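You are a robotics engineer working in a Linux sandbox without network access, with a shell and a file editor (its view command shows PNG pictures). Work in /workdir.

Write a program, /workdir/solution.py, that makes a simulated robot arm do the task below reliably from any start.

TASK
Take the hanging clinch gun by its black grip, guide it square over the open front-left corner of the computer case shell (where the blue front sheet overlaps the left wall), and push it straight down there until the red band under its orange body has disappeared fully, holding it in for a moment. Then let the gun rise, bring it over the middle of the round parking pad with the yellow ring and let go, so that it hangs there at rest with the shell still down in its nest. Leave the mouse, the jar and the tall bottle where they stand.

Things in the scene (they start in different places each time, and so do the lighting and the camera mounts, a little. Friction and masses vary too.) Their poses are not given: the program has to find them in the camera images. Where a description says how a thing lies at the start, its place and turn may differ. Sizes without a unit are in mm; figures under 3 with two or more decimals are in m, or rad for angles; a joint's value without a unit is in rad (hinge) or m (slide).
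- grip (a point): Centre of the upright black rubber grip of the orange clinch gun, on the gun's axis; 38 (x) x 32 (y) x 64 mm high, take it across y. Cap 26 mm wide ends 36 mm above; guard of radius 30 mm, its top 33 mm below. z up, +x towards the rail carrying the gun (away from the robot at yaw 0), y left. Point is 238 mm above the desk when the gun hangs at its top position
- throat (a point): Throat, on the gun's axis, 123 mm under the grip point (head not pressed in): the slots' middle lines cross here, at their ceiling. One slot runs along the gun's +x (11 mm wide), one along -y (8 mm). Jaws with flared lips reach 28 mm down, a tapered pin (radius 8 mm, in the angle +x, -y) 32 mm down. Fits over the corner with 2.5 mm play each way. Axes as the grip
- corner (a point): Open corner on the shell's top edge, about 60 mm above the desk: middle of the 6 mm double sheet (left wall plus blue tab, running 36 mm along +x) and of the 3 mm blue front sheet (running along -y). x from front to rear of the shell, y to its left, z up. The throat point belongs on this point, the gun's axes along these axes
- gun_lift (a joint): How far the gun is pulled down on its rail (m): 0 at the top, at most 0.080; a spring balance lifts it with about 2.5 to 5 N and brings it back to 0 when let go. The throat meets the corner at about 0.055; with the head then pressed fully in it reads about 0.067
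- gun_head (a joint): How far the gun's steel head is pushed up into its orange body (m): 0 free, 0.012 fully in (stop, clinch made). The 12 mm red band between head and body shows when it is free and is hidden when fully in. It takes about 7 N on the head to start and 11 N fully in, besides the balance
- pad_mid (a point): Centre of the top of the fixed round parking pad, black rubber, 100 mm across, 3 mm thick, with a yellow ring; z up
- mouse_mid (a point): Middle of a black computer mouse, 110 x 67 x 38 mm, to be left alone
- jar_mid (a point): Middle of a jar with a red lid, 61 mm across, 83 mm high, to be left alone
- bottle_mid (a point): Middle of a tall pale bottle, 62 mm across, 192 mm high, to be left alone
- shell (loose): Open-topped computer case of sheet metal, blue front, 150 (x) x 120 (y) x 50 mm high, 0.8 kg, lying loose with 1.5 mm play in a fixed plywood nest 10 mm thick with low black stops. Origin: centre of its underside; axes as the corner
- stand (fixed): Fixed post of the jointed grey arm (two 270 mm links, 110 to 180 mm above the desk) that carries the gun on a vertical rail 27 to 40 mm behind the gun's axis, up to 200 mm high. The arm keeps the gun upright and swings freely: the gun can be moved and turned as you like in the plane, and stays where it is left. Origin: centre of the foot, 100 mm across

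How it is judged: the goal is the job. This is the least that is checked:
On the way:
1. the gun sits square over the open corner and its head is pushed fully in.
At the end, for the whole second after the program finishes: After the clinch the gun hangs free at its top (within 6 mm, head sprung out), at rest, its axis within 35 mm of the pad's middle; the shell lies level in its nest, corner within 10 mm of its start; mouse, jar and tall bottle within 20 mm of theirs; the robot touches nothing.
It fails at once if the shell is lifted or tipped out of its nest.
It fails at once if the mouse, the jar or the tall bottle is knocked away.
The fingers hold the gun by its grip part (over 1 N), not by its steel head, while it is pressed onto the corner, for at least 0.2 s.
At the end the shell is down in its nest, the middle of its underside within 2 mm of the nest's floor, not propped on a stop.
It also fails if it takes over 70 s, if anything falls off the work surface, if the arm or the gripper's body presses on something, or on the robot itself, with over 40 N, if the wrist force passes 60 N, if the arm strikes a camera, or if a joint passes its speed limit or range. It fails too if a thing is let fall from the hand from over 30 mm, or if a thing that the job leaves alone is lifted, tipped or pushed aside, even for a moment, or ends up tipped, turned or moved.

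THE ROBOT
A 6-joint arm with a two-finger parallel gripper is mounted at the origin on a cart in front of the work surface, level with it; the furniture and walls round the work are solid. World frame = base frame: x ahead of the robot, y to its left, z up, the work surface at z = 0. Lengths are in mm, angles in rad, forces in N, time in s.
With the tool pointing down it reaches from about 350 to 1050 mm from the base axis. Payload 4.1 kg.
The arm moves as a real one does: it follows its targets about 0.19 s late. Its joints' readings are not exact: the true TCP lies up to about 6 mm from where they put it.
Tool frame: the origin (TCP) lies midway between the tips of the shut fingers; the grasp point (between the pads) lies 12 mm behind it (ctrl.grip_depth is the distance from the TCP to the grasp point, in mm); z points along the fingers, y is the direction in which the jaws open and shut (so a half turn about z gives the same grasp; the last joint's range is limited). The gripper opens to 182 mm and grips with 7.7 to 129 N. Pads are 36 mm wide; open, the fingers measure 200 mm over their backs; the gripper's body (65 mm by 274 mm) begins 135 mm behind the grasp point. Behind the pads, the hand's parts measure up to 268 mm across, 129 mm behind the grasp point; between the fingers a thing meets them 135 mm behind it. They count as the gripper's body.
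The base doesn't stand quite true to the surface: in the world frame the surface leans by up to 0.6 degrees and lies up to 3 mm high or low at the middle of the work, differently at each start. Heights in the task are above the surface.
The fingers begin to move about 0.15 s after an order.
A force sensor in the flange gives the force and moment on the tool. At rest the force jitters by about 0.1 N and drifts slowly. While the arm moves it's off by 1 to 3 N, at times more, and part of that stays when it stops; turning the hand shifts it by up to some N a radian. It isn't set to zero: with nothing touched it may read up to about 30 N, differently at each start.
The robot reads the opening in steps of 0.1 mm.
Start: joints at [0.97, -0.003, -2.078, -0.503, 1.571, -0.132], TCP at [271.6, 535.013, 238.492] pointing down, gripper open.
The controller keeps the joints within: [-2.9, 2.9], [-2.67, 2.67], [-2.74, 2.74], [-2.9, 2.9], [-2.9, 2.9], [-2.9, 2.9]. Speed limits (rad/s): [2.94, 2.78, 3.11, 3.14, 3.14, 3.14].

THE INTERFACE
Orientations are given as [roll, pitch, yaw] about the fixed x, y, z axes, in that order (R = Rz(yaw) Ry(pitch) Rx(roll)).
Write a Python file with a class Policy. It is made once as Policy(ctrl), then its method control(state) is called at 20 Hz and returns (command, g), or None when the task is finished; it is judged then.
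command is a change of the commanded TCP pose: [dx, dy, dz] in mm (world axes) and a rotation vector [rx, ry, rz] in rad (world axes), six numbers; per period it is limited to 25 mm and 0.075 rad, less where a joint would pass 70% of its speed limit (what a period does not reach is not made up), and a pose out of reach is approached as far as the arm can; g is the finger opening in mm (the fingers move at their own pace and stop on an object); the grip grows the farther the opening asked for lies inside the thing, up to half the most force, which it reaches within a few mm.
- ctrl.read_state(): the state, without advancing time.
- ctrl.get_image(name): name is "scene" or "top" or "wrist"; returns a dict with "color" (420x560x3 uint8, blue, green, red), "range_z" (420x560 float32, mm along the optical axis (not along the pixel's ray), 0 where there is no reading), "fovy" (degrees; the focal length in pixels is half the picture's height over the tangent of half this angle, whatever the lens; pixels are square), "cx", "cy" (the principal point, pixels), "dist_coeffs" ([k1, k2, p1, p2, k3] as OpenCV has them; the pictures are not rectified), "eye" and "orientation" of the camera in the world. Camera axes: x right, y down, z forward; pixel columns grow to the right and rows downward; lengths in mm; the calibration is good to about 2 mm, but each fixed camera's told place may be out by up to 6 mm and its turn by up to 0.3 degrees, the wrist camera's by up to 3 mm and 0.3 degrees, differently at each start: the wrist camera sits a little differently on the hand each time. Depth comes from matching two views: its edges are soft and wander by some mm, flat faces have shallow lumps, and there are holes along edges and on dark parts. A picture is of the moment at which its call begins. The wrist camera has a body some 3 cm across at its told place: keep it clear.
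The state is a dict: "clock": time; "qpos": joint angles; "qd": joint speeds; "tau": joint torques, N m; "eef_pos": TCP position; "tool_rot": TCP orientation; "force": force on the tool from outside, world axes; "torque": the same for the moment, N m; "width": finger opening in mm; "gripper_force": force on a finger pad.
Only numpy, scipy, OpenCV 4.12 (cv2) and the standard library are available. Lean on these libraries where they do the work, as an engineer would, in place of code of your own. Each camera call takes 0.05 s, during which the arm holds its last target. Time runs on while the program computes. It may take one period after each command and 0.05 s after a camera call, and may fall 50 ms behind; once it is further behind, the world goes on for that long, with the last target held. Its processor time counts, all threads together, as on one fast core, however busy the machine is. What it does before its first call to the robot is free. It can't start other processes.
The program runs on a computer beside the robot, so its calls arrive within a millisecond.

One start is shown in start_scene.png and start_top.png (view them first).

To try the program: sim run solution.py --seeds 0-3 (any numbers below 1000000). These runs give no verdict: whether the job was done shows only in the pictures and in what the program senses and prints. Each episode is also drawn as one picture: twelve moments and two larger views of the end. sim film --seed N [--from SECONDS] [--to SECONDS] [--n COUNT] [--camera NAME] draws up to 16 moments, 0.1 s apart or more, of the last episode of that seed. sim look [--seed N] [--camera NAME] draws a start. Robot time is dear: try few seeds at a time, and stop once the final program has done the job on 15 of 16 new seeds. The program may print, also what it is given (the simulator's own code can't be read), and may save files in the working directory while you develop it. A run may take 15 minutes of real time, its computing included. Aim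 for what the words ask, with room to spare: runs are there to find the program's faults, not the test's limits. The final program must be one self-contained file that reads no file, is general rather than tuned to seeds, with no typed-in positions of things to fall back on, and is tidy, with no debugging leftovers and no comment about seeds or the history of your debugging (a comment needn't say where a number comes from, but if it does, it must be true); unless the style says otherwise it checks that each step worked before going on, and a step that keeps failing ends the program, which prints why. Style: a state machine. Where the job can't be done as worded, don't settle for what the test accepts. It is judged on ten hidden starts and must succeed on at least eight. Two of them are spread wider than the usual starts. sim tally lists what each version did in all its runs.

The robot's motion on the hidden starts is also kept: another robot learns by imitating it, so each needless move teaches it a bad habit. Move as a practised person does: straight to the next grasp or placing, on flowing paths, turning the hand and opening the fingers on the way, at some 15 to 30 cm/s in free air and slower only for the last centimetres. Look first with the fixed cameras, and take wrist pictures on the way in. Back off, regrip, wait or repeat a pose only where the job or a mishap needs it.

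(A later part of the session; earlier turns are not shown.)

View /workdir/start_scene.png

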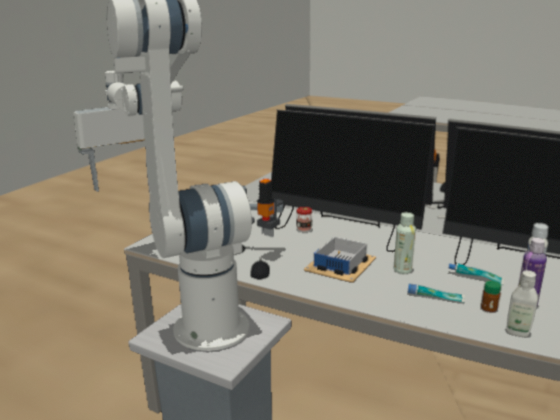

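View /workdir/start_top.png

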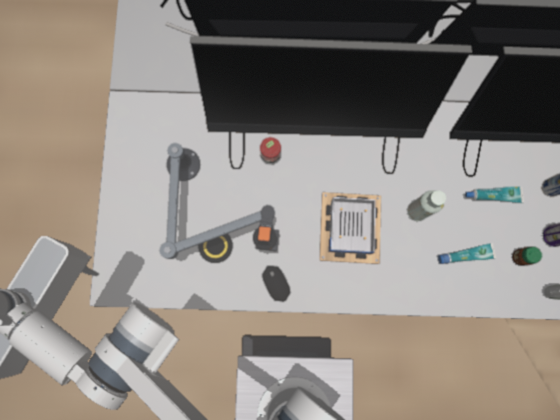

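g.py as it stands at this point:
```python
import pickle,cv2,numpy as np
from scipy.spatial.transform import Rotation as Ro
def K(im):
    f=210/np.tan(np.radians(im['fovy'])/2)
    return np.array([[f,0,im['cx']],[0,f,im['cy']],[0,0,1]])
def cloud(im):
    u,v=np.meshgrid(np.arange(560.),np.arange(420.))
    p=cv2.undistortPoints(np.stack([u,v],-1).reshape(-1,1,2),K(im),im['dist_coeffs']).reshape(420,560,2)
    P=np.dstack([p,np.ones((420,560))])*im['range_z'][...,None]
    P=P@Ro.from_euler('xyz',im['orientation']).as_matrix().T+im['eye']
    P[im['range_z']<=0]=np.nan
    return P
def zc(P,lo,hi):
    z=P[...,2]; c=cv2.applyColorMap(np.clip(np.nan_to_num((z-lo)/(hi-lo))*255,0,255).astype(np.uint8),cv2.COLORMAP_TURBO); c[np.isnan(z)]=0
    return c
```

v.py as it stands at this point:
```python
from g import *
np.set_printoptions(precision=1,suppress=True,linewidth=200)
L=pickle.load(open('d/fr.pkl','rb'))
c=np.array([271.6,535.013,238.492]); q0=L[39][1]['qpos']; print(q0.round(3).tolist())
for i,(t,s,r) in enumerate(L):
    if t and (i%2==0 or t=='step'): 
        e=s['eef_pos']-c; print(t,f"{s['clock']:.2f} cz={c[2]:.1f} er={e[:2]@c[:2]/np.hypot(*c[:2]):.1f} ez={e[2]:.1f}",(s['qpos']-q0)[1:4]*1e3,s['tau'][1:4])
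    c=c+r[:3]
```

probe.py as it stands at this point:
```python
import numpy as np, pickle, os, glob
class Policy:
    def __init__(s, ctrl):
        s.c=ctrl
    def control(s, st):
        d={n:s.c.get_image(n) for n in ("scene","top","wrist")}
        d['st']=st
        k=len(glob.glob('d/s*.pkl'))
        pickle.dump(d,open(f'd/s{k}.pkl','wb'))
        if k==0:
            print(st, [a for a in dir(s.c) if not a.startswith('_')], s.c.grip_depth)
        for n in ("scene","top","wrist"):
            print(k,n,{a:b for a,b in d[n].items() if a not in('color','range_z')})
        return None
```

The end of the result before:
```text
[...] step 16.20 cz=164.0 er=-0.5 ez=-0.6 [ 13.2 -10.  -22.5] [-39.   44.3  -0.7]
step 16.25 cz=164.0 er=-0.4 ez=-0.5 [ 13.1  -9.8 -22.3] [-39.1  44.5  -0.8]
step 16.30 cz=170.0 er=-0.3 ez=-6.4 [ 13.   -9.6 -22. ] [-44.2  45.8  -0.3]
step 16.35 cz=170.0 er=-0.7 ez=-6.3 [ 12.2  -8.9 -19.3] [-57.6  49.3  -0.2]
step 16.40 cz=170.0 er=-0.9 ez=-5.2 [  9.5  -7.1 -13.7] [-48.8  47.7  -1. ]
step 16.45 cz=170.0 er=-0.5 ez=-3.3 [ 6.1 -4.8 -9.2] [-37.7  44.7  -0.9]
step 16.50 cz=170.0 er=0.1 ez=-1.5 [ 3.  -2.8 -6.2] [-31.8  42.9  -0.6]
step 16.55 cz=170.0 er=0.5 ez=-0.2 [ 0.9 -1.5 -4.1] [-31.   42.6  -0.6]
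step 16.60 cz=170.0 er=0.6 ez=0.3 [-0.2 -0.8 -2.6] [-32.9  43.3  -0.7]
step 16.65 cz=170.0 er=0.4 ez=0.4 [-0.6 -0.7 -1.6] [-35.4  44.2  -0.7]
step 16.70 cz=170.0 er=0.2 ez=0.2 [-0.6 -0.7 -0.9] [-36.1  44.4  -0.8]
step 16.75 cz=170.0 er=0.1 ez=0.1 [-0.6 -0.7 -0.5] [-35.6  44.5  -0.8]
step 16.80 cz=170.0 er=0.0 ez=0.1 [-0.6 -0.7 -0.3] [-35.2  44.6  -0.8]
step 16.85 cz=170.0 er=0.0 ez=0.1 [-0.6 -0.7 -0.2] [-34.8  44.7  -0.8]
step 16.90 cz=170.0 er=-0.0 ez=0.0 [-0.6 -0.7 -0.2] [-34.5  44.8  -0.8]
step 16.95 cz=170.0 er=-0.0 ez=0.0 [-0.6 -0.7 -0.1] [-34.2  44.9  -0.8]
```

```bash
cd /workdir; cat > v.py <<'E'
from g import *
from scipy.optimize import least_squares
S=[s for t,s,r in pickle.load(open('d/fr.pkl','rb'))]
for f in ('475','465'): S+=pickle.load(open(f'd/e{f}.pkl','rb'))[0]
q=np.array([s['qpos'] for s in S]); p=np.array([s['eef_pos'] for s in S])
r=p[:,0]*np.cos(q[:,0])+p[:,1]*np.sin(q[:,0]); t=-p[:,0]*np.sin(q[:,0])+p[:,1]*np.cos(q[:,0])
print(t.min(),t.max())
pitch=np.array([ (lambda z:z[0]*np.cos(a)+z[1]*np.sin(a))(Ro.from_euler('xyz',s['tool_rot']).as_matrix()[:,2]) for s,a in zip(S,q[:,0])])
print(np.linalg.lstsq(np.c_[q[:,1:4],np.ones(len(q))],pitch,rcond=None)[0])
a=q[:,1]; b=q[:,1]-q[:,2]; c=b+q[:,3]
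def f(x):
    r0,z0,L1,L2,e2,L3,e3=x
    return np.r_[r0+L1*np.sin(a)+L2*np.sin(b)+e2*np.cos(b)+L3*np.sin(c)+e3*np.cos(c)-r, z0+L1*np.cos(a)+L2*np.cos(b)-e2*np.sin(b)+L3*np.cos(c)-e3*np.sin(c)-p[:,2]]
s=least_squares(f,[0,200,600,500,0,100,300]); print(s.x.round(1),np.std(s.fun))
E
python3 v.py
```

```text
78.48377572727861 78.77633003390464
[-0.99997613  0.999976   -0.9999761   1.57075853]
[  0.  311.6 448.3 426.5  -0.  222.7 315.5] 2.767332018580604e-06
```

```bash
cd /workdir; cat > solution.py <<'E'
"""Clinch the open corner of a computer case with a hanging gun, then park the gun.

LOOK -> REACH -> GRASP -> CARRY -> SEAT -> PRESS -> RISE -> PARK -> RELEASE -> DONE

The top camera gives rough places.  The wrist camera then sees the gun and the shell in
one picture, so that errors of the arm and of the camera mount cancel.  Lengths are in
mm, heights are above the desk, and a pose is [x, y, z, yaw] with the tool pointing down.
"""
from collections import namedtuple

import cv2
import numpy as np
from scipy.spatial.transform import Rotation

cv2.setNumThreads(1)

# The gun.
CAP_SIZE = np.array([32.0, 26.0])
CAP_HEIGHT = 274.0              # top of the cap when the gun hangs free
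CAP_TO_GRIP = 36.0
CAP_TO_THROAT = 159.0
GRIP_WIDTH = 32.0
PIN_LENGTH = 32.0
HEAD_TRAVEL = 12.0
HEAD_FORCE = 11.0               # pushes the head fully in

# The shell and its nest, about the shell's middle.
SHELL_SIZE = np.array([150.0, 120.0])
NEST_SIZE = np.array([194.0, 165.0])
NEST_HEIGHT, FLOOR_HEIGHT, RIM_HEIGHT = 10.0, 13.0, 60.0
CORNER = np.array([-73.5, 60.0])
VENTS_MID = np.array([10.0, 0.0])
VENTS, VENT_PITCH, VENT_LENGTH, VENT_WIDTH = 6, 12.0, 70.0, 4.0

# The pad.
PAD_HEIGHT, PAD_RADIUS, RING_RADIUS = 3.0, 50.0, 31.0

# The robot.
PERIOD = 0.05
MAX_STEP, MAX_TURN = 24.0, 0.07
WORK_X, WORK_Y = (260.0, 800.0), (-520.0, 520.0)
SHOULDER_HEIGHT, UPPER_ARM = 311.6, 448.3
ELBOW_SLACK = 0.0024            # rad s of target error that turn the elbow's friction round

# The motion.  A "gap" is the height of the throat over the corner.
TRAVEL_SPEED, CARRY_SPEED = 195.0, 170.0    # means; the peaks are half as much again
SEAT_SPEED = 30.0
OPEN, SHUT = 76.0, 20.0
CLEARANCE = 35.0                # finger tips over the cap
CARRY_LIFT = 6.0                # keeps the gun off its top stop
HOVER_GAP = 46.0
PRESS_FORCE = HEAD_FORCE + 9.0
HOLD_TIME = 0.6
BUMP_FORCE = 30.0
TRIES = 3

Pose = namedtuple("Pose", "point yaw")      # the point is in a View's desk frame


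class Failure(Exception):
    """The job cannot go on."""


def rot2(angle):
    c, s = np.cos(angle), np.sin(angle)
    return np.array([[c, -s], [s, c]])


def wrap(angle, period=2 * np.pi):
    return (angle + period / 2) % period - period / 2


def grid(xs, ys):
    return np.stack(np.meshgrid(xs, ys, indexing="ij"), -1)


def span(half, step):
    count = int(half / step)
    return np.arange(-count, count + 1) * step


def inside(points, size):
    return (np.abs(points) <= np.asarray(size) / 2).all(-1)


def smoothstep(u):
    u = min(max(u, 0.0), 1.0)
    return u * u * (3 - 2 * u)


# ---------------------------------------------------------------------------- seeing

class View:
    """A picture in its desk frame: the world, levelled so that the desk it shows is z = 0."""

    def __init__(self, image):
        self.color, self.depth = image["color"], image["range_z"]
        rows, cols = self.depth.shape
        focal = rows / 2 / np.tan(np.radians(image["fovy"]) / 2)
        self.K = np.array([[focal, 0, image["cx"]], [0, focal, image["cy"]], [0, 0, 1]])
        self.dist = np.asarray(image["dist_coeffs"], float)
        self.eye = np.array(image["eye"], float)
        self.R = Rotation.from_euler("xyz", image["orientation"]).as_matrix()

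        v, u = np.mgrid[0:rows:6, 0:cols:6].reshape(2, -1)
        points = self.points(u, v)
        low = np.abs(points[:, 2]) < 25
        if low.sum() < 200:
            raise Failure("the desk is not in the picture")
        z = points[low, 2]
        basis = np.c_[points[low, :2] - self.eye[:2], np.ones(len(z))]
        plane = np.array([0, 0, np.median(z)])
        for band in (8, 5, 3, 2.5):
            on = np.abs(basis @ plane - z) < band
            plane = np.linalg.lstsq(basis[on], z[on], rcond=None)[0]
        self.desk_color = np.percentile(self.color[v[low][on], u[low][on]], 70, axis=0)

        self.level = Rotation.from_rotvec([-plane[1], plane[0], 0]).as_matrix()
        self.normal = self.level[2]
        self.world_eye, self.eye = self.eye, self.eye - [0, 0, plane[2]]
        self.R = self.level @ self.R

    def world(self, point):
        return self.world_eye + (point - self.eye) @ self.level

    def local(self, point):
        return self.eye + self.level @ (point - self.world_eye)

    def rays(self, u, v):
        flat = cv2.undistortPoints(np.c_[u, v].astype(float)[:, None], self.K, self.dist)[:, 0]
        return np.c_[flat, np.ones(len(flat))] @ self.R.T

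    def points(self, u, v):
        """Points from the depth picture; NaN where it has no reading."""
        depth = np.where(self.depth[v, u] > 0, self.depth[v, u], np.nan)
        return self.eye + self.rays(u, v) * depth[:, None]

    def at_height(self, u, v, height):
        rays = self.rays(u, v)
        return self.eye[:2] + rays[:, :2] * (height - self.eye[2]) / rays[:, 2:]

    def pixels(self, xy, height):
        seen = (xy - self.eye[:2]) @ self.R[:2] + (height - self.eye[2]) * self.R[2]
        flat = seen[..., :2] / seen[..., 2:]
        flat *= 1 + self.dist[0] * (flat ** 2).sum(-1, keepdims=True)
        return (flat * self.K[0, 0] + self.K[:2, 2]).astype(np.float32)

    def shows(self, xy, height):
        pixels = self.pixels(xy, height)
        return bool(((pixels > 2) & (pixels < np.array(self.depth.shape[::-1]) - 3)).all())

    def plan(self, xy, height):
        """Blue, green and red at a grid of places, with the bare desk at 1."""
        image = cv2.remap(self.color, self.pixels(xy, height), None, cv2.INTER_LINEAR)
        return cv2.split((image / self.desk_color).astype(np.float32))


def peak(scores):
    _, best, _, (col, row) = cv2.minMaxLoc(scores)
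    return best, row, col


def cover(mask, shape):
    """The share of the shape that the mask fills, with the shape centred on each cell."""
    return cv2.filter2D(mask.astype(np.float32), -1, (shape / shape.sum()).astype(np.float32),
                        borderType=cv2.BORDER_CONSTANT)


def find_cap(view, tolerance, near_yaw=0.0):
    """Pose of the top of the gun's orange cap, or None."""
    blue, green, red = cv2.split(view.color.astype(np.float32))
    warmth, redness = red - blue, (red - green) / (red + green + 1)
    raised = (view.depth > 0) & (view.depth < view.eye[2] - 120)
    seeds = (raised & (warmth > 25) & (warmth > 0.3 * red)).astype(np.uint8)
    count, labels, stats, _ = cv2.connectedComponentsWithStats(seeds)
    best, best_misfit = None, tolerance
    for label in range(1, count):
        if not 40 < stats[label, cv2.CC_STAT_AREA] < 8000:
            continue
        v, u = np.nonzero(labels == label)
        x, y, height = np.median(view.points(u[::3], v[::3]), axis=0)
        if not (WORK_X[0] < x < WORK_X[1] and WORK_Y[0] < y < WORK_Y[1]
                and CAP_HEIGHT - 85 < height < CAP_HEIGHT + 20):
            continue
        top, left = max(v.min() - 8, 0), max(u.min() - 8, 0)
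        box = np.s_[top:v.max() + 9, left:u.max() + 9]
        cap = ((warmth[box] > 0.55 * np.percentile(warmth[v, u], 25))
               & (redness[box] > 0.55 * np.median(redness[v, u]))).astype(np.uint8)
        outlines, _ = cv2.findContours(cap, cv2.RETR_EXTERNAL, cv2.CHAIN_APPROX_NONE,
                                       offset=(int(left), int(top)))
        if not outlines:
            continue
        outline = max(outlines, key=cv2.contourArea)[:, 0]
        middle, size, degrees = cv2.minAreaRect(
            view.at_height(*outline.T, height).astype(np.float32))
        yaw = near_yaw + wrap(np.radians(degrees) - near_yaw, np.pi / 2)
        if abs(wrap(np.radians(degrees) - yaw, np.pi)) > 1:
            size = size[::-1]
        misfit = np.abs(np.array(size) - CAP_SIZE).max()
        if misfit < best_misfit:
            best, best_misfit = Pose(np.r_[middle, height], yaw), misfit
    return best


def find_nest(view):
    """Rough pose of the shell's middle, from the plywood round it and its blue front."""
    step = 4.0
    xy = grid(np.arange(*WORK_X, step), np.arange(*WORK_Y, step))
    blue, green, red = view.plan(xy, NEST_HEIGHT)
    wood = (blue < 0.8 * red) & (green > 0.7 * red) & (red > 0.35)
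    cells = grid(span(136, step), span(136, step))
    found = []
    for yaw in np.radians(np.arange(-90, 90, 3)):
        turned = cells @ rot2(yaw)
        nest, shell = inside(turned, NEST_SIZE), inside(turned, SHELL_SIZE + 16)
        border, outside = nest & ~shell, inside(turned, NEST_SIZE + 20) & ~nest
        shape = border / border.sum() - outside / outside.sum()
        found.append((*peak(cv2.filter2D(wood.astype(np.float32), -1, shape.astype(np.float32))), yaw))
    score, row, col, yaw = max(found)
    if score < 0.35:
        return None
    end = grid(span(9, 1.5) - SHELL_SIZE[0] / 2, span(50, 2))

    def blueness(heading):
        b, _, r = view.plan(xy[row, col] + end @ rot2(heading).T, RIM_HEIGHT)
        return (b - r).mean(1).max()

    return Pose(np.r_[xy[row, col], 0.0], wrap(max((yaw, yaw + np.pi), key=blueness)))


def find_shell(view, guess):
    """Exact pose of the shell's middle, from the dark vents in its floor, or None."""
    half, margin = np.array([VENT_LENGTH / 2 + 5, VENTS * VENT_PITCH / 2 + 2]), 20
    cells = grid(span(half[0], 1.0), span(half[1], 1.0))
    across = np.abs(cells[..., 1:] - (np.arange(VENTS) - (VENTS - 1) / 2) * VENT_PITCH).min(-1)
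    pattern = (np.clip(VENT_WIDTH / 2 + 0.5 - across, 0, 1)
               * np.clip(VENT_LENGTH / 2 + 0.5 - np.abs(cells[..., 0]), 0, 1)).astype(np.float32)
    window = grid(span(half[0] + margin, 1.0), span(half[1] + margin, 1.0))

    def darkness(middle, yaw):
        """How much darker than its surroundings each place is, in light or in shadow."""
        grey = view.plan(middle + window @ rot2(yaw).T, FLOOR_HEIGHT)[1]
        return 1 - grey / (cv2.morphologyEx(grey, cv2.MORPH_CLOSE, np.ones((7, 7))) + 1e-3)

    middle = guess.point[:2] + rot2(guess.yaw) @ VENTS_MID
    _, row, col, yaw = max(
        (*peak(cv2.matchTemplate(darkness(middle, yaw), pattern, cv2.TM_CCOEFF_NORMED)), yaw)
        for yaw in guess.yaw + span(0.081, 0.04))
    middle = middle + rot2(yaw) @ [row - margin, col - margin]
    if not view.shows(middle + cells[::len(cells) - 1, ::cells.shape[1] - 1] @ rot2(yaw).T, FLOOR_HEIGHT):
        return None
    try:
        score, warp = cv2.findTransformECC(
            pattern, darkness(middle, yaw), np.float32([[1, 0, margin], [0, 1, margin]]),
            cv2.MOTION_EUCLIDEAN, (cv2.TERM_CRITERIA_COUNT | cv2.TERM_CRITERIA_EPS, 20, 1e-4), None, 3)
    except cv2.error:
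        return None
    middle = middle + rot2(yaw) @ ((warp @ [half[1], half[0], 1])[::-1] - half - margin)
    yaw -= np.arctan2(warp[1, 0], warp[0, 0])
    middle -= rot2(yaw) @ VENTS_MID

    front = grid(span(1, 1.0) + CORNER[0] + 1, span(20, 1.0) - 30)
    blue, _, red = view.plan(middle + front @ rot2(yaw).T, RIM_HEIGHT)
    if score < 0.75 or np.median(blue) < 1.15 * np.median(red):
        return None
    return Pose(np.r_[middle, 0.0], yaw)


def find_pad(view):
    """The share of the pad that shows at the likeliest place, and that place."""
    step = 4.0
    xy = grid(np.arange(*WORK_X, step), np.arange(*WORK_Y, step))
    blue, green, red = view.plan(xy, PAD_HEIGHT)
    yellow = (blue < 0.72 * np.minimum(red, green)) & (green > 0.25)
    black = (green > 0) & (green < 0.42) & ~yellow
    radius = np.linalg.norm(grid(span(PAD_RADIUS, step), span(PAD_RADIUS, step)), axis=-1)
    off_ring = np.abs(radius - RING_RADIUS)
    share, row, col = peak(np.minimum(cover(yellow, off_ring < 2.5),
                                      cover(black, (off_ring > 8) & (radius < PAD_RADIUS - 2))))
    return share, np.r_[xy[row, col], PAD_HEIGHT]


def head_drop(view, cap):
    """How far the top plate of the gun's steel head lies under the cap, or None."""
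    patch = cap.point[:2] + grid(np.arange(14, 31.0), np.arange(-35, -23.0)) @ rot2(cap.yaw).T
    plate = cap.point[2] - 130
    if not view.shows(patch, plate):
        return None
    u, v = view.pixels(patch.reshape(-1, 2), plate).round().astype(int).T
    heights = view.points(u, v)[:, 2]
    heights = heights[np.abs(heights - plate) < 15]
    return cap.point[2] - np.median(heights) if len(heights) > 25 else None


# ---------------------------------------------------------------------------- moving

class Motion:
    """The commanded pose: overlapping smooth strokes, so that one move flows into the next."""

    def __init__(self, state):
        self.now = state["clock"]
        self.goal = np.r_[state["eef_pos"], state["tool_rot"][2]]
        self.strokes = []
        self.nudge_time, self.nudge_sign = -np.inf, 0
        self.sent_position, self.sent_rotation = self.goal[:3].copy(), self.rotation(self.goal[3])

    @staticmethod
    def rotation(yaw):
        return Rotation.from_euler("xyz", [np.pi, 0, yaw])

    def by(self, change, duration=0.0, delay=0.0):
        change = np.r_[change, 0.0][:4]
        self.goal = self.goal + change
        if duration > 0:
            self.strokes.append((change, self.now + delay, duration))

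    def to(self, pose, duration, delay=0.0):
        self.by(pose - self.goal, duration, delay)

    def to_height(self, z, duration, delay=0.0):
        self.by([0, 0, z - self.goal[2]], duration, delay)

    def pose(self):
        return self.goal - sum(change * (1 - smoothstep((self.now + PERIOD - start) / duration))
                               for change, start, duration in self.strokes)

    def stop(self):
        self.goal, self.strokes = self.pose(), []

    def time_left(self):
        return max([start + duration - self.now for _, start, duration in self.strokes] + [0.0])

    def reverse_elbow(self, sign):
        """Lean the elbow's servo the other way (+1: up), too briefly to move the joint.

        The elbow otherwise sticks longer than the other joints when the arm turns back,
        which swings the hand some mm aside.
        """
        self.nudge_time, self.nudge_sign = self.now, sign

    def command(self, state):
        pose = self.pose()
        position, rotation = pose[:3], self.rotation(pose[3])
        nudge_span = 6 * PERIOD
        if self.now - self.nudge_time < nudge_span - PERIOD / 2:
            base, shoulder = state["qpos"][:2]
            out, up = np.array([np.cos(base), np.sin(base), 0]), np.array([0, 0, 1.0])
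            elbow = SHOULDER_HEIGHT * up + UPPER_ARM * (np.sin(shoulder) * out + np.cos(shoulder) * up)
            turn = Rotation.from_rotvec(np.cross(out, up) * self.nudge_sign * ELBOW_SLACK / nudge_span)
            position, rotation = elbow + turn.apply(position - elbow), turn * rotation
        step = position - self.sent_position
        step *= MAX_STEP / max(np.linalg.norm(step), MAX_STEP)
        twist = (rotation * self.sent_rotation.inv()).as_rotvec()
        twist *= MAX_TURN / max(np.linalg.norm(twist), MAX_TURN)
        self.sent_position = self.sent_position + step
        self.sent_rotation = Rotation.from_rotvec(twist) * self.sent_rotation
        return np.r_[step, twist]


# ---------------------------------------------------------------------------- the job

class Policy:
    """Each state is a generator: it yields once a period and returns the next state."""

    def __init__(self, ctrl):
        self.ctrl = ctrl
        self.motion = None
        self.opening = OPEN
        self.steps = self.run()
        self.mishaps = {}
        self.pad, self.pad_share = None, 0.0

    def control(self, state):
        self.motion = self.motion or Motion(state)
        self.sense(state)
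        try:
            next(self.steps)
        except StopIteration:
            return None
        except Failure as failure:
            print(f"Stopped in {self.phase.__name__.upper()}: {failure}")
            return None
        return self.motion.command(self.state), self.opening

    def run(self):
        self.phase = self.look
        while self.phase:
            self.phase = yield from self.phase()

    # ---- helpers

    def sense(self, state):
        self.state = state
        self.now = self.motion.now = state["clock"]
        self.tcp = np.r_[state["eef_pos"], state["tool_rot"][2]]

    def mishap(self, why):
        """Note a failed step; the same one failing again and again ends the job."""
        self.mishaps[why] = self.mishaps.get(why, 0) + 1
        if self.mishaps[why] >= TRIES:
            raise Failure(f"{why} ({TRIES} tries)")
        print(f"{self.now:.1f} s: {why}; trying again")

    def wait(self, seconds):
        end = self.now + seconds
        while self.now < end - PERIOD / 2:
            yield

    def distance_left(self):
        return np.linalg.norm(self.motion.goal[:2] - self.tcp[:2])

    def travel(self, arrived):
        """Let the strokes run until arrived(), watching for a bump or a stall."""
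        free = self.state["force"]
        deadline = self.now + self.motion.time_left() + 2.0
        while not arrived():
            if np.linalg.norm(self.state["force"] - free) > BUMP_FORCE:
                raise Failure("the hand or the gun ran into something")
            if self.now > deadline:
                raise Failure("the arm did not get where it was sent")
            yield

    def check_hold(self):
        if abs(self.state["width"] - GRIP_WIDTH) > 4 or self.state["gripper_force"] < 10:
            raise Failure("the gun is no longer held")

    def wrist_view(self):
        """A wrist picture and the hand's pose at that moment."""
        self.sense(self.ctrl.read_state())
        hand = self.tcp
        view = View(self.ctrl.get_image("wrist"))
        self.sense(self.ctrl.read_state())
        return view, hand

    def note_pad(self, view, bias=0.0):
        """Keep the best sight of the pad, which the gun and its arm may hide."""
        if self.pad_share < 0.6:
            share, place = find_pad(view)
            if share > self.pad_share:
                self.pad, self.pad_share = view.world(place) + bias, share

    def gap(self, pose):
        return pose[2] - self.seated[2]

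    def over_corner(self, gap):
        return self.seated + np.r_[self.normal * gap, 0]

    def aim(self):
        """See gun and shell together, and steer the throat onto the line over the corner."""
        view, hand = self.wrist_view()
        cap = find_cap(view, 2.5, hand[3])
        shell = find_shell(view, Pose(view.local(self.shell.point), self.shell.yaw))
        self.note_pad(view)
        if cap is None or shell is None:
            return False
        self.shell = Pose(view.world(shell.point), shell.yaw)
        self.normal = view.normal
        self.free_drop = head_drop(view, cap) or self.free_drop
        turn = wrap(shell.yaw - cap.yaw)
        reach = view.local(hand[:3]) - cap.point
        self.hand_offset = rot2(-hand[3]) @ reach[:2]
        corner = shell.point[:2] + rot2(shell.yaw) @ CORNER
        seated = np.r_[corner + rot2(turn) @ reach[:2], RIM_HEIGHT + CAP_TO_THROAT + reach[2]]
        self.seated = np.r_[view.world(seated), hand[3] + turn]
        self.motion.to(self.over_corner(self.gap(self.motion.goal)), max(self.motion.time_left(), 0.25))
        return True

    # ---- states

    def look(self):
        """Find the gun, the shell and the pad from above."""
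        view = View(self.ctrl.get_image("top"))
        cap, shell = find_cap(view, 8.0), find_nest(view)
        self.note_pad(view)
        self.sense(self.ctrl.read_state())
        if cap is None or shell is None:
            self.mishap(f"the top camera does not show the {'gun' if cap is None else 'shell'}")
            yield
            return self.look
        self.cap = Pose(view.world(np.r_[cap.point[:2], CAP_HEIGHT]), cap.yaw)
        self.shell = Pose(view.world(shell.point), shell.yaw)
        self.top_bias = None
        return self.reach

    def grasp_pose(self):
        return np.r_[self.cap.point - [0, 0, CAP_TO_GRIP + self.ctrl.grip_depth], self.cap.yaw]

    def reach(self):
        """Arch over the gun and come down round its grip, correcting by a wrist picture."""
        motion, target = self.motion, self.grasp_pose()
        over = self.cap.point[2] + CLEARANCE
        way = target - motion.goal
        duration = max(np.linalg.norm(way[:2]) / TRAVEL_SPEED, abs(way[3]) / 0.8, 0.6)
        motion.by(way * [1, 1, 0, 1], duration)
        motion.to_height(over, duration / 2)
        motion.to_height(target[2], 0.8, delay=duration - 0.25)
        yield from self.travel(lambda: self.distance_left() < 14 and motion.time_left() < 0.7)
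        while True:
            view, hand = self.wrist_view()
            cap = find_cap(view, 2.5, hand[3])
            if cap is not None:
                break
            self.mishap("the wrist camera does not show the gun's cap")
            motion.stop()
            motion.to(np.r_[target[:2], over, target[3]], 0.3)
            yield from self.wait(0.4)

        seen = view.world(cap.point)
        if self.top_bias is None:
            self.top_bias = seen - self.cap.point
            self.shell = Pose(self.shell.point + self.top_bias, self.shell.yaw)
            if self.pad is not None:
                self.pad = self.pad + self.top_bias
        self.cap = Pose(seen, cap.yaw)
        target = self.grasp_pose()
        motion.by((target - motion.goal) * [1, 1, 0, 1], 0.4)
        motion.to_height(target[2], max(motion.time_left(), abs(target[2] - motion.goal[2]) / 100))
        yield
        self.note_pad(view)
        yield from self.travel(lambda: self.tcp[2] < target[2] + 12 and self.distance_left() < 3)
        return self.grasp

    def grasp(self):
        """Close on the grip and check that it is between the pads."""
        self.opening = SHUT
        deadline = self.now + 1.5
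        while self.state["gripper_force"] < 30 and self.now < deadline:
            yield
        if self.state["gripper_force"] >= 30 and abs(self.state["width"] - GRIP_WIDTH) < 3:
            return self.carry
        self.mishap("the fingers did not close square on the grip")
        self.opening = OPEN
        yield from self.wait(0.4)
        self.motion.to_height(self.cap.point[2] + CLEARANCE, 0.7)
        yield from self.wait(0.7)
        return self.reach

    def carry(self):
        """Guide the gun to the corner, sinking a little, and aim on the way."""
        motion = self.motion
        full_gap = CAP_HEIGHT - CAP_TO_THROAT - RIM_HEIGHT
        corner = self.shell.point[:2] + rot2(self.shell.yaw) @ CORNER
        self.seated = np.r_[corner, motion.goal[2] - full_gap, self.shell.yaw]
        self.normal, self.free_drop = np.array([0, 0, 1.0]), None
        way = self.seated - motion.goal
        duration = max(np.linalg.norm(way[:2]) / CARRY_SPEED, abs(way[3]) / 0.6, 0.8)
        motion.by([0, 0, -CARRY_LIFT], 0.4)
        motion.to(self.over_corner(HOVER_GAP), duration)
        yield from self.travel(lambda: self.distance_left() < 90)
        if self.aim():
            motion.to(self.over_corner(HOVER_GAP), motion.time_left())
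        yield
        yield from self.travel(lambda: self.distance_left() < 12)
        self.check_hold()
        return self.seat

    def seat(self):
        """Lower the throat over the corner until the head begins to give."""
        motion = self.motion
        while not self.aim():
            self.mishap("the wrist camera does not show both gun and shell")
            yield from self.wait(0.3)
        forces, checked, deadline = [self.state["force"]], False, self.now + 6.0
        while self.gap(motion.goal) > -HEAD_TRAVEL / 2:
            yield
            gap = self.gap(self.tcp)
            speed = SEAT_SPEED
            if gap > PIN_LENGTH + 1:
                forces.append(self.state["force"])
                self.free_force = np.median(forces[-8:], axis=0)
                miss = self.tcp - self.over_corner(gap)
                off_line = np.linalg.norm(miss[:2]) + 40 * abs(miss[3])
                room = self.gap(motion.goal) - PIN_LENGTH
                if room < 2 and not checked:
                    checked = True
                    self.aim()
                if off_line > 2.5 + max(room, 0):
                    speed /= 4
            push = self.give_way()
            if (gap > 4 and push > 6.5) or self.now > deadline:
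                self.mishap("the jaws did not go over the corner")
                yield from self.lift_out()
                yield from self.wait(0.3)
                return self.seat
            if push > PRESS_FORCE:
                break
            motion.by(-self.normal * speed * PERIOD)
        return self.press

    def give_way(self):
        """Yield to side forces from the jaws; returns the upward force on the gun."""
        force = self.state["force"] - self.free_force
        side = np.linalg.norm(force[:2])
        if side > 4:
            self.motion.by(np.r_[force[:2] / side * min(0.04 * (side - 4), 0.4), 0])
        return force[2]

    def press(self):
        """Push the head onto its stop, hold it there, and see that it is fully in."""
        held, deadline = 0.0, self.now + 5.0
        while held < HOLD_TIME and self.now < deadline:
            push = self.give_way()
            on_stop = push > PRESS_FORCE - 4
            held = held + PERIOD if on_stop else 0.0
            to_go = self.gap(self.motion.goal) + HEAD_TRAVEL
            speed = np.clip(0.5 * (PRESS_FORCE - push), -8, 5)
            if not on_stop and to_go > 1:
                speed = max(speed, min(6 * to_go, SEAT_SPEED))
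            if to_go > -10 or speed < 0:
                self.motion.by(-self.normal * speed * PERIOD)
            yield
        self.check_hold()
        view, hand = self.wrist_view()
        cap = find_cap(view, 2.5, hand[3])
        drop = None if cap is None else head_drop(view, cap)
        if drop is not None and self.free_drop is not None:
            head_in = self.free_drop - drop
        else:
            head_in = -self.gap(hand)
        if held < HOLD_TIME or head_in < HEAD_TRAVEL - 1.5 or self.gap(hand) > -HEAD_TRAVEL / 2:
            self.mishap("the head did not go fully in")
            yield from self.lift_out()
            yield from self.wait(0.3)
            return self.seat
        print(f"Clinched: head in by {head_in:.1f} mm, held with {push:.0f} N")
        return self.rise

    def lift_out(self):
        """Go straight up until the pin is clear of the shell."""
        motion = self.motion
        motion.stop()
        motion.reverse_elbow(+1)
        way = max(HOVER_GAP + 3 - self.gap(motion.goal), 0.0)
        motion.by(self.normal * way, 0.4 + way / 90)
        deadline = self.now + 3.0
        while self.gap(self.tcp) < PIN_LENGTH + 2:
            if self.now > deadline:
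                raise Failure("the gun does not come off the corner")
            self.give_way()
            yield

    def rise(self):
        """Let the gun rise off the corner, with a last look for the pad if it was hidden."""
        if self.pad_share < 0.45:
            self.note_pad(View(self.ctrl.get_image("top")), self.top_bias)
            self.sense(self.ctrl.read_state())
        yield from self.lift_out()
        self.check_hold()
        if self.pad_share < 0.25:
            raise Failure("the parking pad was never seen")
        return self.park

    def park(self):
        """Bring the gun over the pad, its rail pointing away from the robot."""
        motion = self.motion
        hanging = self.grasp_pose()[2] + self.normal[:2] @ (self.cap.point[:2] - self.pad[:2]) / 2
        target = np.r_[self.pad[:2] + self.hand_offset, hanging - 3, 0.0]
        way = target - motion.goal
        motion.to(target, max(np.linalg.norm(way[:2]) / CARRY_SPEED, 0.8))
        yield from self.travel(lambda: motion.time_left() == 0 and self.distance_left() < 2.5)
        self.check_hold()
        return self.release

    def release(self):
        """Open, lift the hand off the gun, and see that it hangs free over the pad."""
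        self.opening = OPEN
        yield from self.travel(lambda: self.state["width"] > GRIP_WIDTH + 12)
        clear = self.motion.goal[2] + CAP_TO_GRIP + self.ctrl.grip_depth + CLEARANCE / 2
        self.motion.to_height(clear, 0.6)
        yield from self.travel(lambda: self.tcp[2] > clear - 3)
        while True:
            view, hand = self.wrist_view()
            cap = find_cap(view, 2.5, hand[3])
            if cap is not None:
                off_pad = np.linalg.norm(view.world(cap.point)[:2] - self.pad[:2])
                if off_pad < 20 and cap.point[2] > CAP_HEIGHT - 4:
                    print(f"Parked: {off_pad:.0f} mm from the pad's middle, cap at {cap.point[2]:.0f} mm")
                    return None
            self.mishap("the gun is not seen hanging free over the pad")
            yield from self.wait(0.3)
E
cat > t.py <<'E'
import pickle,time,numpy as np,solution as S
np.set_printoptions(precision=2,suppress=True,linewidth=200)
for k in range(8):
    d=pickle.load(open(f'd/s{k}.pkl','rb')); t=time.process_time(); V=S.View(d['top'])
    c,n,p=S.find_cap(V,8),S.find_nest(V),S.find_pad(V)
    print(c and (c.point,round(c.yaw,2)),n and (n.point,round(n.yaw,2)),p,round(time.process_time()-t,3))
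for f,k in (('475',0),('465',1)):
  log,ims=pickle.load(open(f'd/e{f}.pkl','rb'))
  T=S.View(ims[0][3]); n=S.find_nest(T)
  for t_,nm,st,im in ims:
    if nm!='wrist':continue
    t=time.process_time(); V=S.View(im); t1=time.process_time(); c=S.find_cap(V,2.5,st['tool_rot'][2]); t2=time.process_time(); s=S.find_shell(V,n); t3=time.process_time(); p=S.find_pad(V); t4=time.process_time()
    print(t_,c and (V.world(c.point),round(float(c.yaw),3),S.head_drop(V,c)),s and (V.world(s.point),round(float(s.yaw),4)),round(p[0],2),p[1],np.diff([t,t1,t2,t3,t4])*1e3)
E
python3 t.py
```

```text
(array([489.12, 170.7 , 269.97]), np.float64(0.13)) (array([568., -96.,   0.]), np.float64(0.05)) (0.9265305995941162, array([400., 240.,   3.])) 0.194
(array([463.83, 150.59, 267.6 ]), np.float64(-0.22)) (array([ 488., -192.,    0.]), np.float64(-0.05)) (0.5836734175682068, array([488., 248.,   3.])) 0.13
(array([450.81, 102.56, 268.09]), np.float64(-0.17)) (array([564., -88.,   0.]), np.float64(-0.16)) (0.9591836333274841, array([412., 220.,   3.])) 0.133
(array([500.41, 143.97, 272.98]), np.float64(0.0)) (array([ 592., -124.,    0.]), np.float64(0.16)) (0.918367326259613, array([424., 216.,   3.])) 0.135
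(array([396.54, 232.67, 271.71]), np.float64(-0.32)) (array([ 504., -188.,    0.]), np.float64(0.1)) (0.45000001788139343, array([468., 220.,   3.])) 0.131
(array([486.53,  75.96, 271.05]), np.float64(0.03)) (array([ 552., -136.,    0.]), np.float64(-0.31)) (0.497959166765213, array([444., 260.,   3.])) 0.135
(array([477.29, 129.3 , 271.09]), np.float64(-0.03)) (array([532., -24.,   0.]), np.float64(0.21)) (0.5387755036354065, array([500., 276.,   3.])) 0.13
(array([434.45, 193.3 , 271.52]), np.float64(-0.24)) (array([544., -28.,   0.]), np.float64(-0.05)) (0.9591836333274841, array([384., 300.,   3.])) 0.135
app None None 0.57 [392. 236.   3.] [1.85 3.19 8.84 7.08]
app None None 0.86 [396. 236.   3.] [2.08 3.5  8.54 6.57]
app (array([478.8 , 166.19, 273.65]), 0.134, None) None 0.83 [392. 236.   3.] [1.98 4.83 9.07 7.14]
app (array([479.35, 166.37, 273.53]), 0.135, np.float64(133.5897105326198)) None 1.0 [392. 236.   3.] [2.13 4.21 8.54 6.55]
app (array([479.73, 166.17, 273.33]), 0.152, np.float64(134.44780981504022)) (array([ 552.54, -100.81,   -0.24]), 0.0536) 0.98 [392. 236.   3.] [ 2.03  4.32 12.21  7.23]
app (array([479.97, 166.58, 273.32]), 0.134, np.float64(134.60349566150413)) (array([ 552.76, -100.52,   -0.35]), 0.0533) 0.99 [392. 236.   3.] [ 2.11  4.24 12.71  7.5 ]
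hover (array([480.03, 166.57, 273.35]), 0.139, np.float64(134.75161172478929)) (array([ 552.85, -100.49,   -0.42]), 0.0537) 0.98 [392. 236.   3.] [ 2.22  4.52 12.18  7.19]
down (array([480.58, 166.75, 273.39]), 0.133, np.float64(134.75263546872281)) None 0.8 [392. 236.   3.] [2.06 4.27 9.54 7.25]
held (array([482.19, 175.56, 273.32]), 0.044, np.float64(134.8727237844262)) None 0.42 [428. 180.   3.] [2.39 5.67 9.09 7.09]
carry (array([483.44, 139.39, 273.39]), 0.046, np.float64(134.80272910617947)) (array([ 552.88, -100.16,   -0.55]), 0.0537) 0.43 [392. 236.   3.] [ 2.02  4.26 11.81  6.97]
carry (array([482.73,  87.  , 273.44]), 0.052, np.float64(134.7248440009989)) (array([ 552.44, -100.01,   -0.97]), 0.0534) 0.99 [392. 236.   3.] [ 1.96  4.16 11.46  6.94]
carry (array([482.59,  30.66, 273.49]), 0.053, np.float64(134.8531301640896)) (array([552.35, -99.67,  -1.06]), 0.0536) 1.0 [392. 236.   3.] [ 2.31  5.09 12.11  7.06]
carry (array([482.25, -13.52, 273.48]), 0.058, np.float64(134.71371015131297)) (array([552.14, -99.42,  -1.12]), 0.0538) 0.75 [392. 236.   3.] [ 2.09  4.62 12.01  6.9 ]
over (array([481.32, -30.64, 273.08]), 0.058, np.float64(134.84540862438845)) (array([552.05, -99.34,  -1.15]), 0.0539) 0.53 [392. 236.   3.] [ 2.14  4.5  12.32  7.23]
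low (array([482.52, -31.19, 256.06]), 0.058, np.float64(134.84945916532178)) (array([552.09, -99.32,  -1.13]), 0.0538) 0.42 [440. -20.   3.] [ 1.96  4.81 11.87  6.92]
app None None 0.81 [484. 248.   3.] [1.95 1.44 8.91 6.67]
app None None 0.78 [488. 248.   3.] [2.11 2.43 9.18 6.99]
app (array([459.72, 153.27, 272.09]), -0.208, None) None 0.72 [488. 248.   3.] [2.23 3.69 8.59 6.61]
app (array([460.77, 153.64, 271.55]), -0.211, np.float64(133.48286153132563)) None 0.65 [488. 248.   3.] [2.14 3.65 9.03 7.11]
app (array([459.7 , 154.52, 271.39]), -0.206, np.float64(134.92556084949382)) None 0.6 [488. 252.   3.] [2.19 3.57 9.22 7.31]
app (array([459.66, 155.05, 271.41]), -0.209, np.float64(134.9151575611069)) None 0.58 [488. 252.   3.] [2.15 2.67 9.07 6.82]
hover (array([459.66, 155.14, 271.46]), -0.208, np.float64(135.02041117228777)) None 0.57 [484. 252.   3.] [2.24 2.75 8.52 6.62]
down (array([459.93, 155.51, 271.6 ]), -0.207, np.float64(135.16384851912818)) None 0.57 [484. 252.   3.] [2.12 3.22 8.83 6.82]
held (array([459.73, 159.96, 271.62]), -0.156, np.float64(134.9669157430759)) None 0.5 [488. 252.   3.] [2.12 3.2  8.4  6.01]
carry (array([452.41, 111.73, 271.33]), -0.15, np.float64(134.8954542572945)) None 0.78 [484. 252.   3.] [1.99 3.07 8.58 6.66]
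carry (array([440.34,  41.95, 270.89]), -0.145, np.float64(135.01108377065304)) (array([ 477.87, -187.63,   -4.15]), -0.0548) 0.98 [484. 252.   3.] [ 2.01  3.17 11.81  6.71]
carry (array([427.14, -33.21, 270.38]), -0.139, np.float64(135.11418224998496)) (array([ 478.06, -186.95,   -4.64]), -0.055) 0.44 [328. -44.   3.] [ 2.02  3.24 11.53  6.85]
carry (array([416.05, -92.53, 269.98]), -0.137, np.float64(135.20681449598464)) (array([ 478.23, -186.12,   -5.01]), -0.0549) 0.43 [336. -88.   3.] [ 2.02  3.21 11.79  6.94]
over (array([ 411.54, -115.69,  269.82]), -0.134, np.float64(135.24645410585413)) (array([ 478.28, -185.45,   -5.08]), -0.0541) 0.43 [ 336. -108.    3.] [ 2.18  3.31 11.43  6.86]
low (array([ 413.16, -116.7 ,  254.7 ]), -0.134, np.float64(135.06241455574184)) (array([ 478.36, -185.37,   -5.04]), -0.0541) 0.43 [ 344. -108.    3.] [ 2.06  3.14 11.76  6.73]
```

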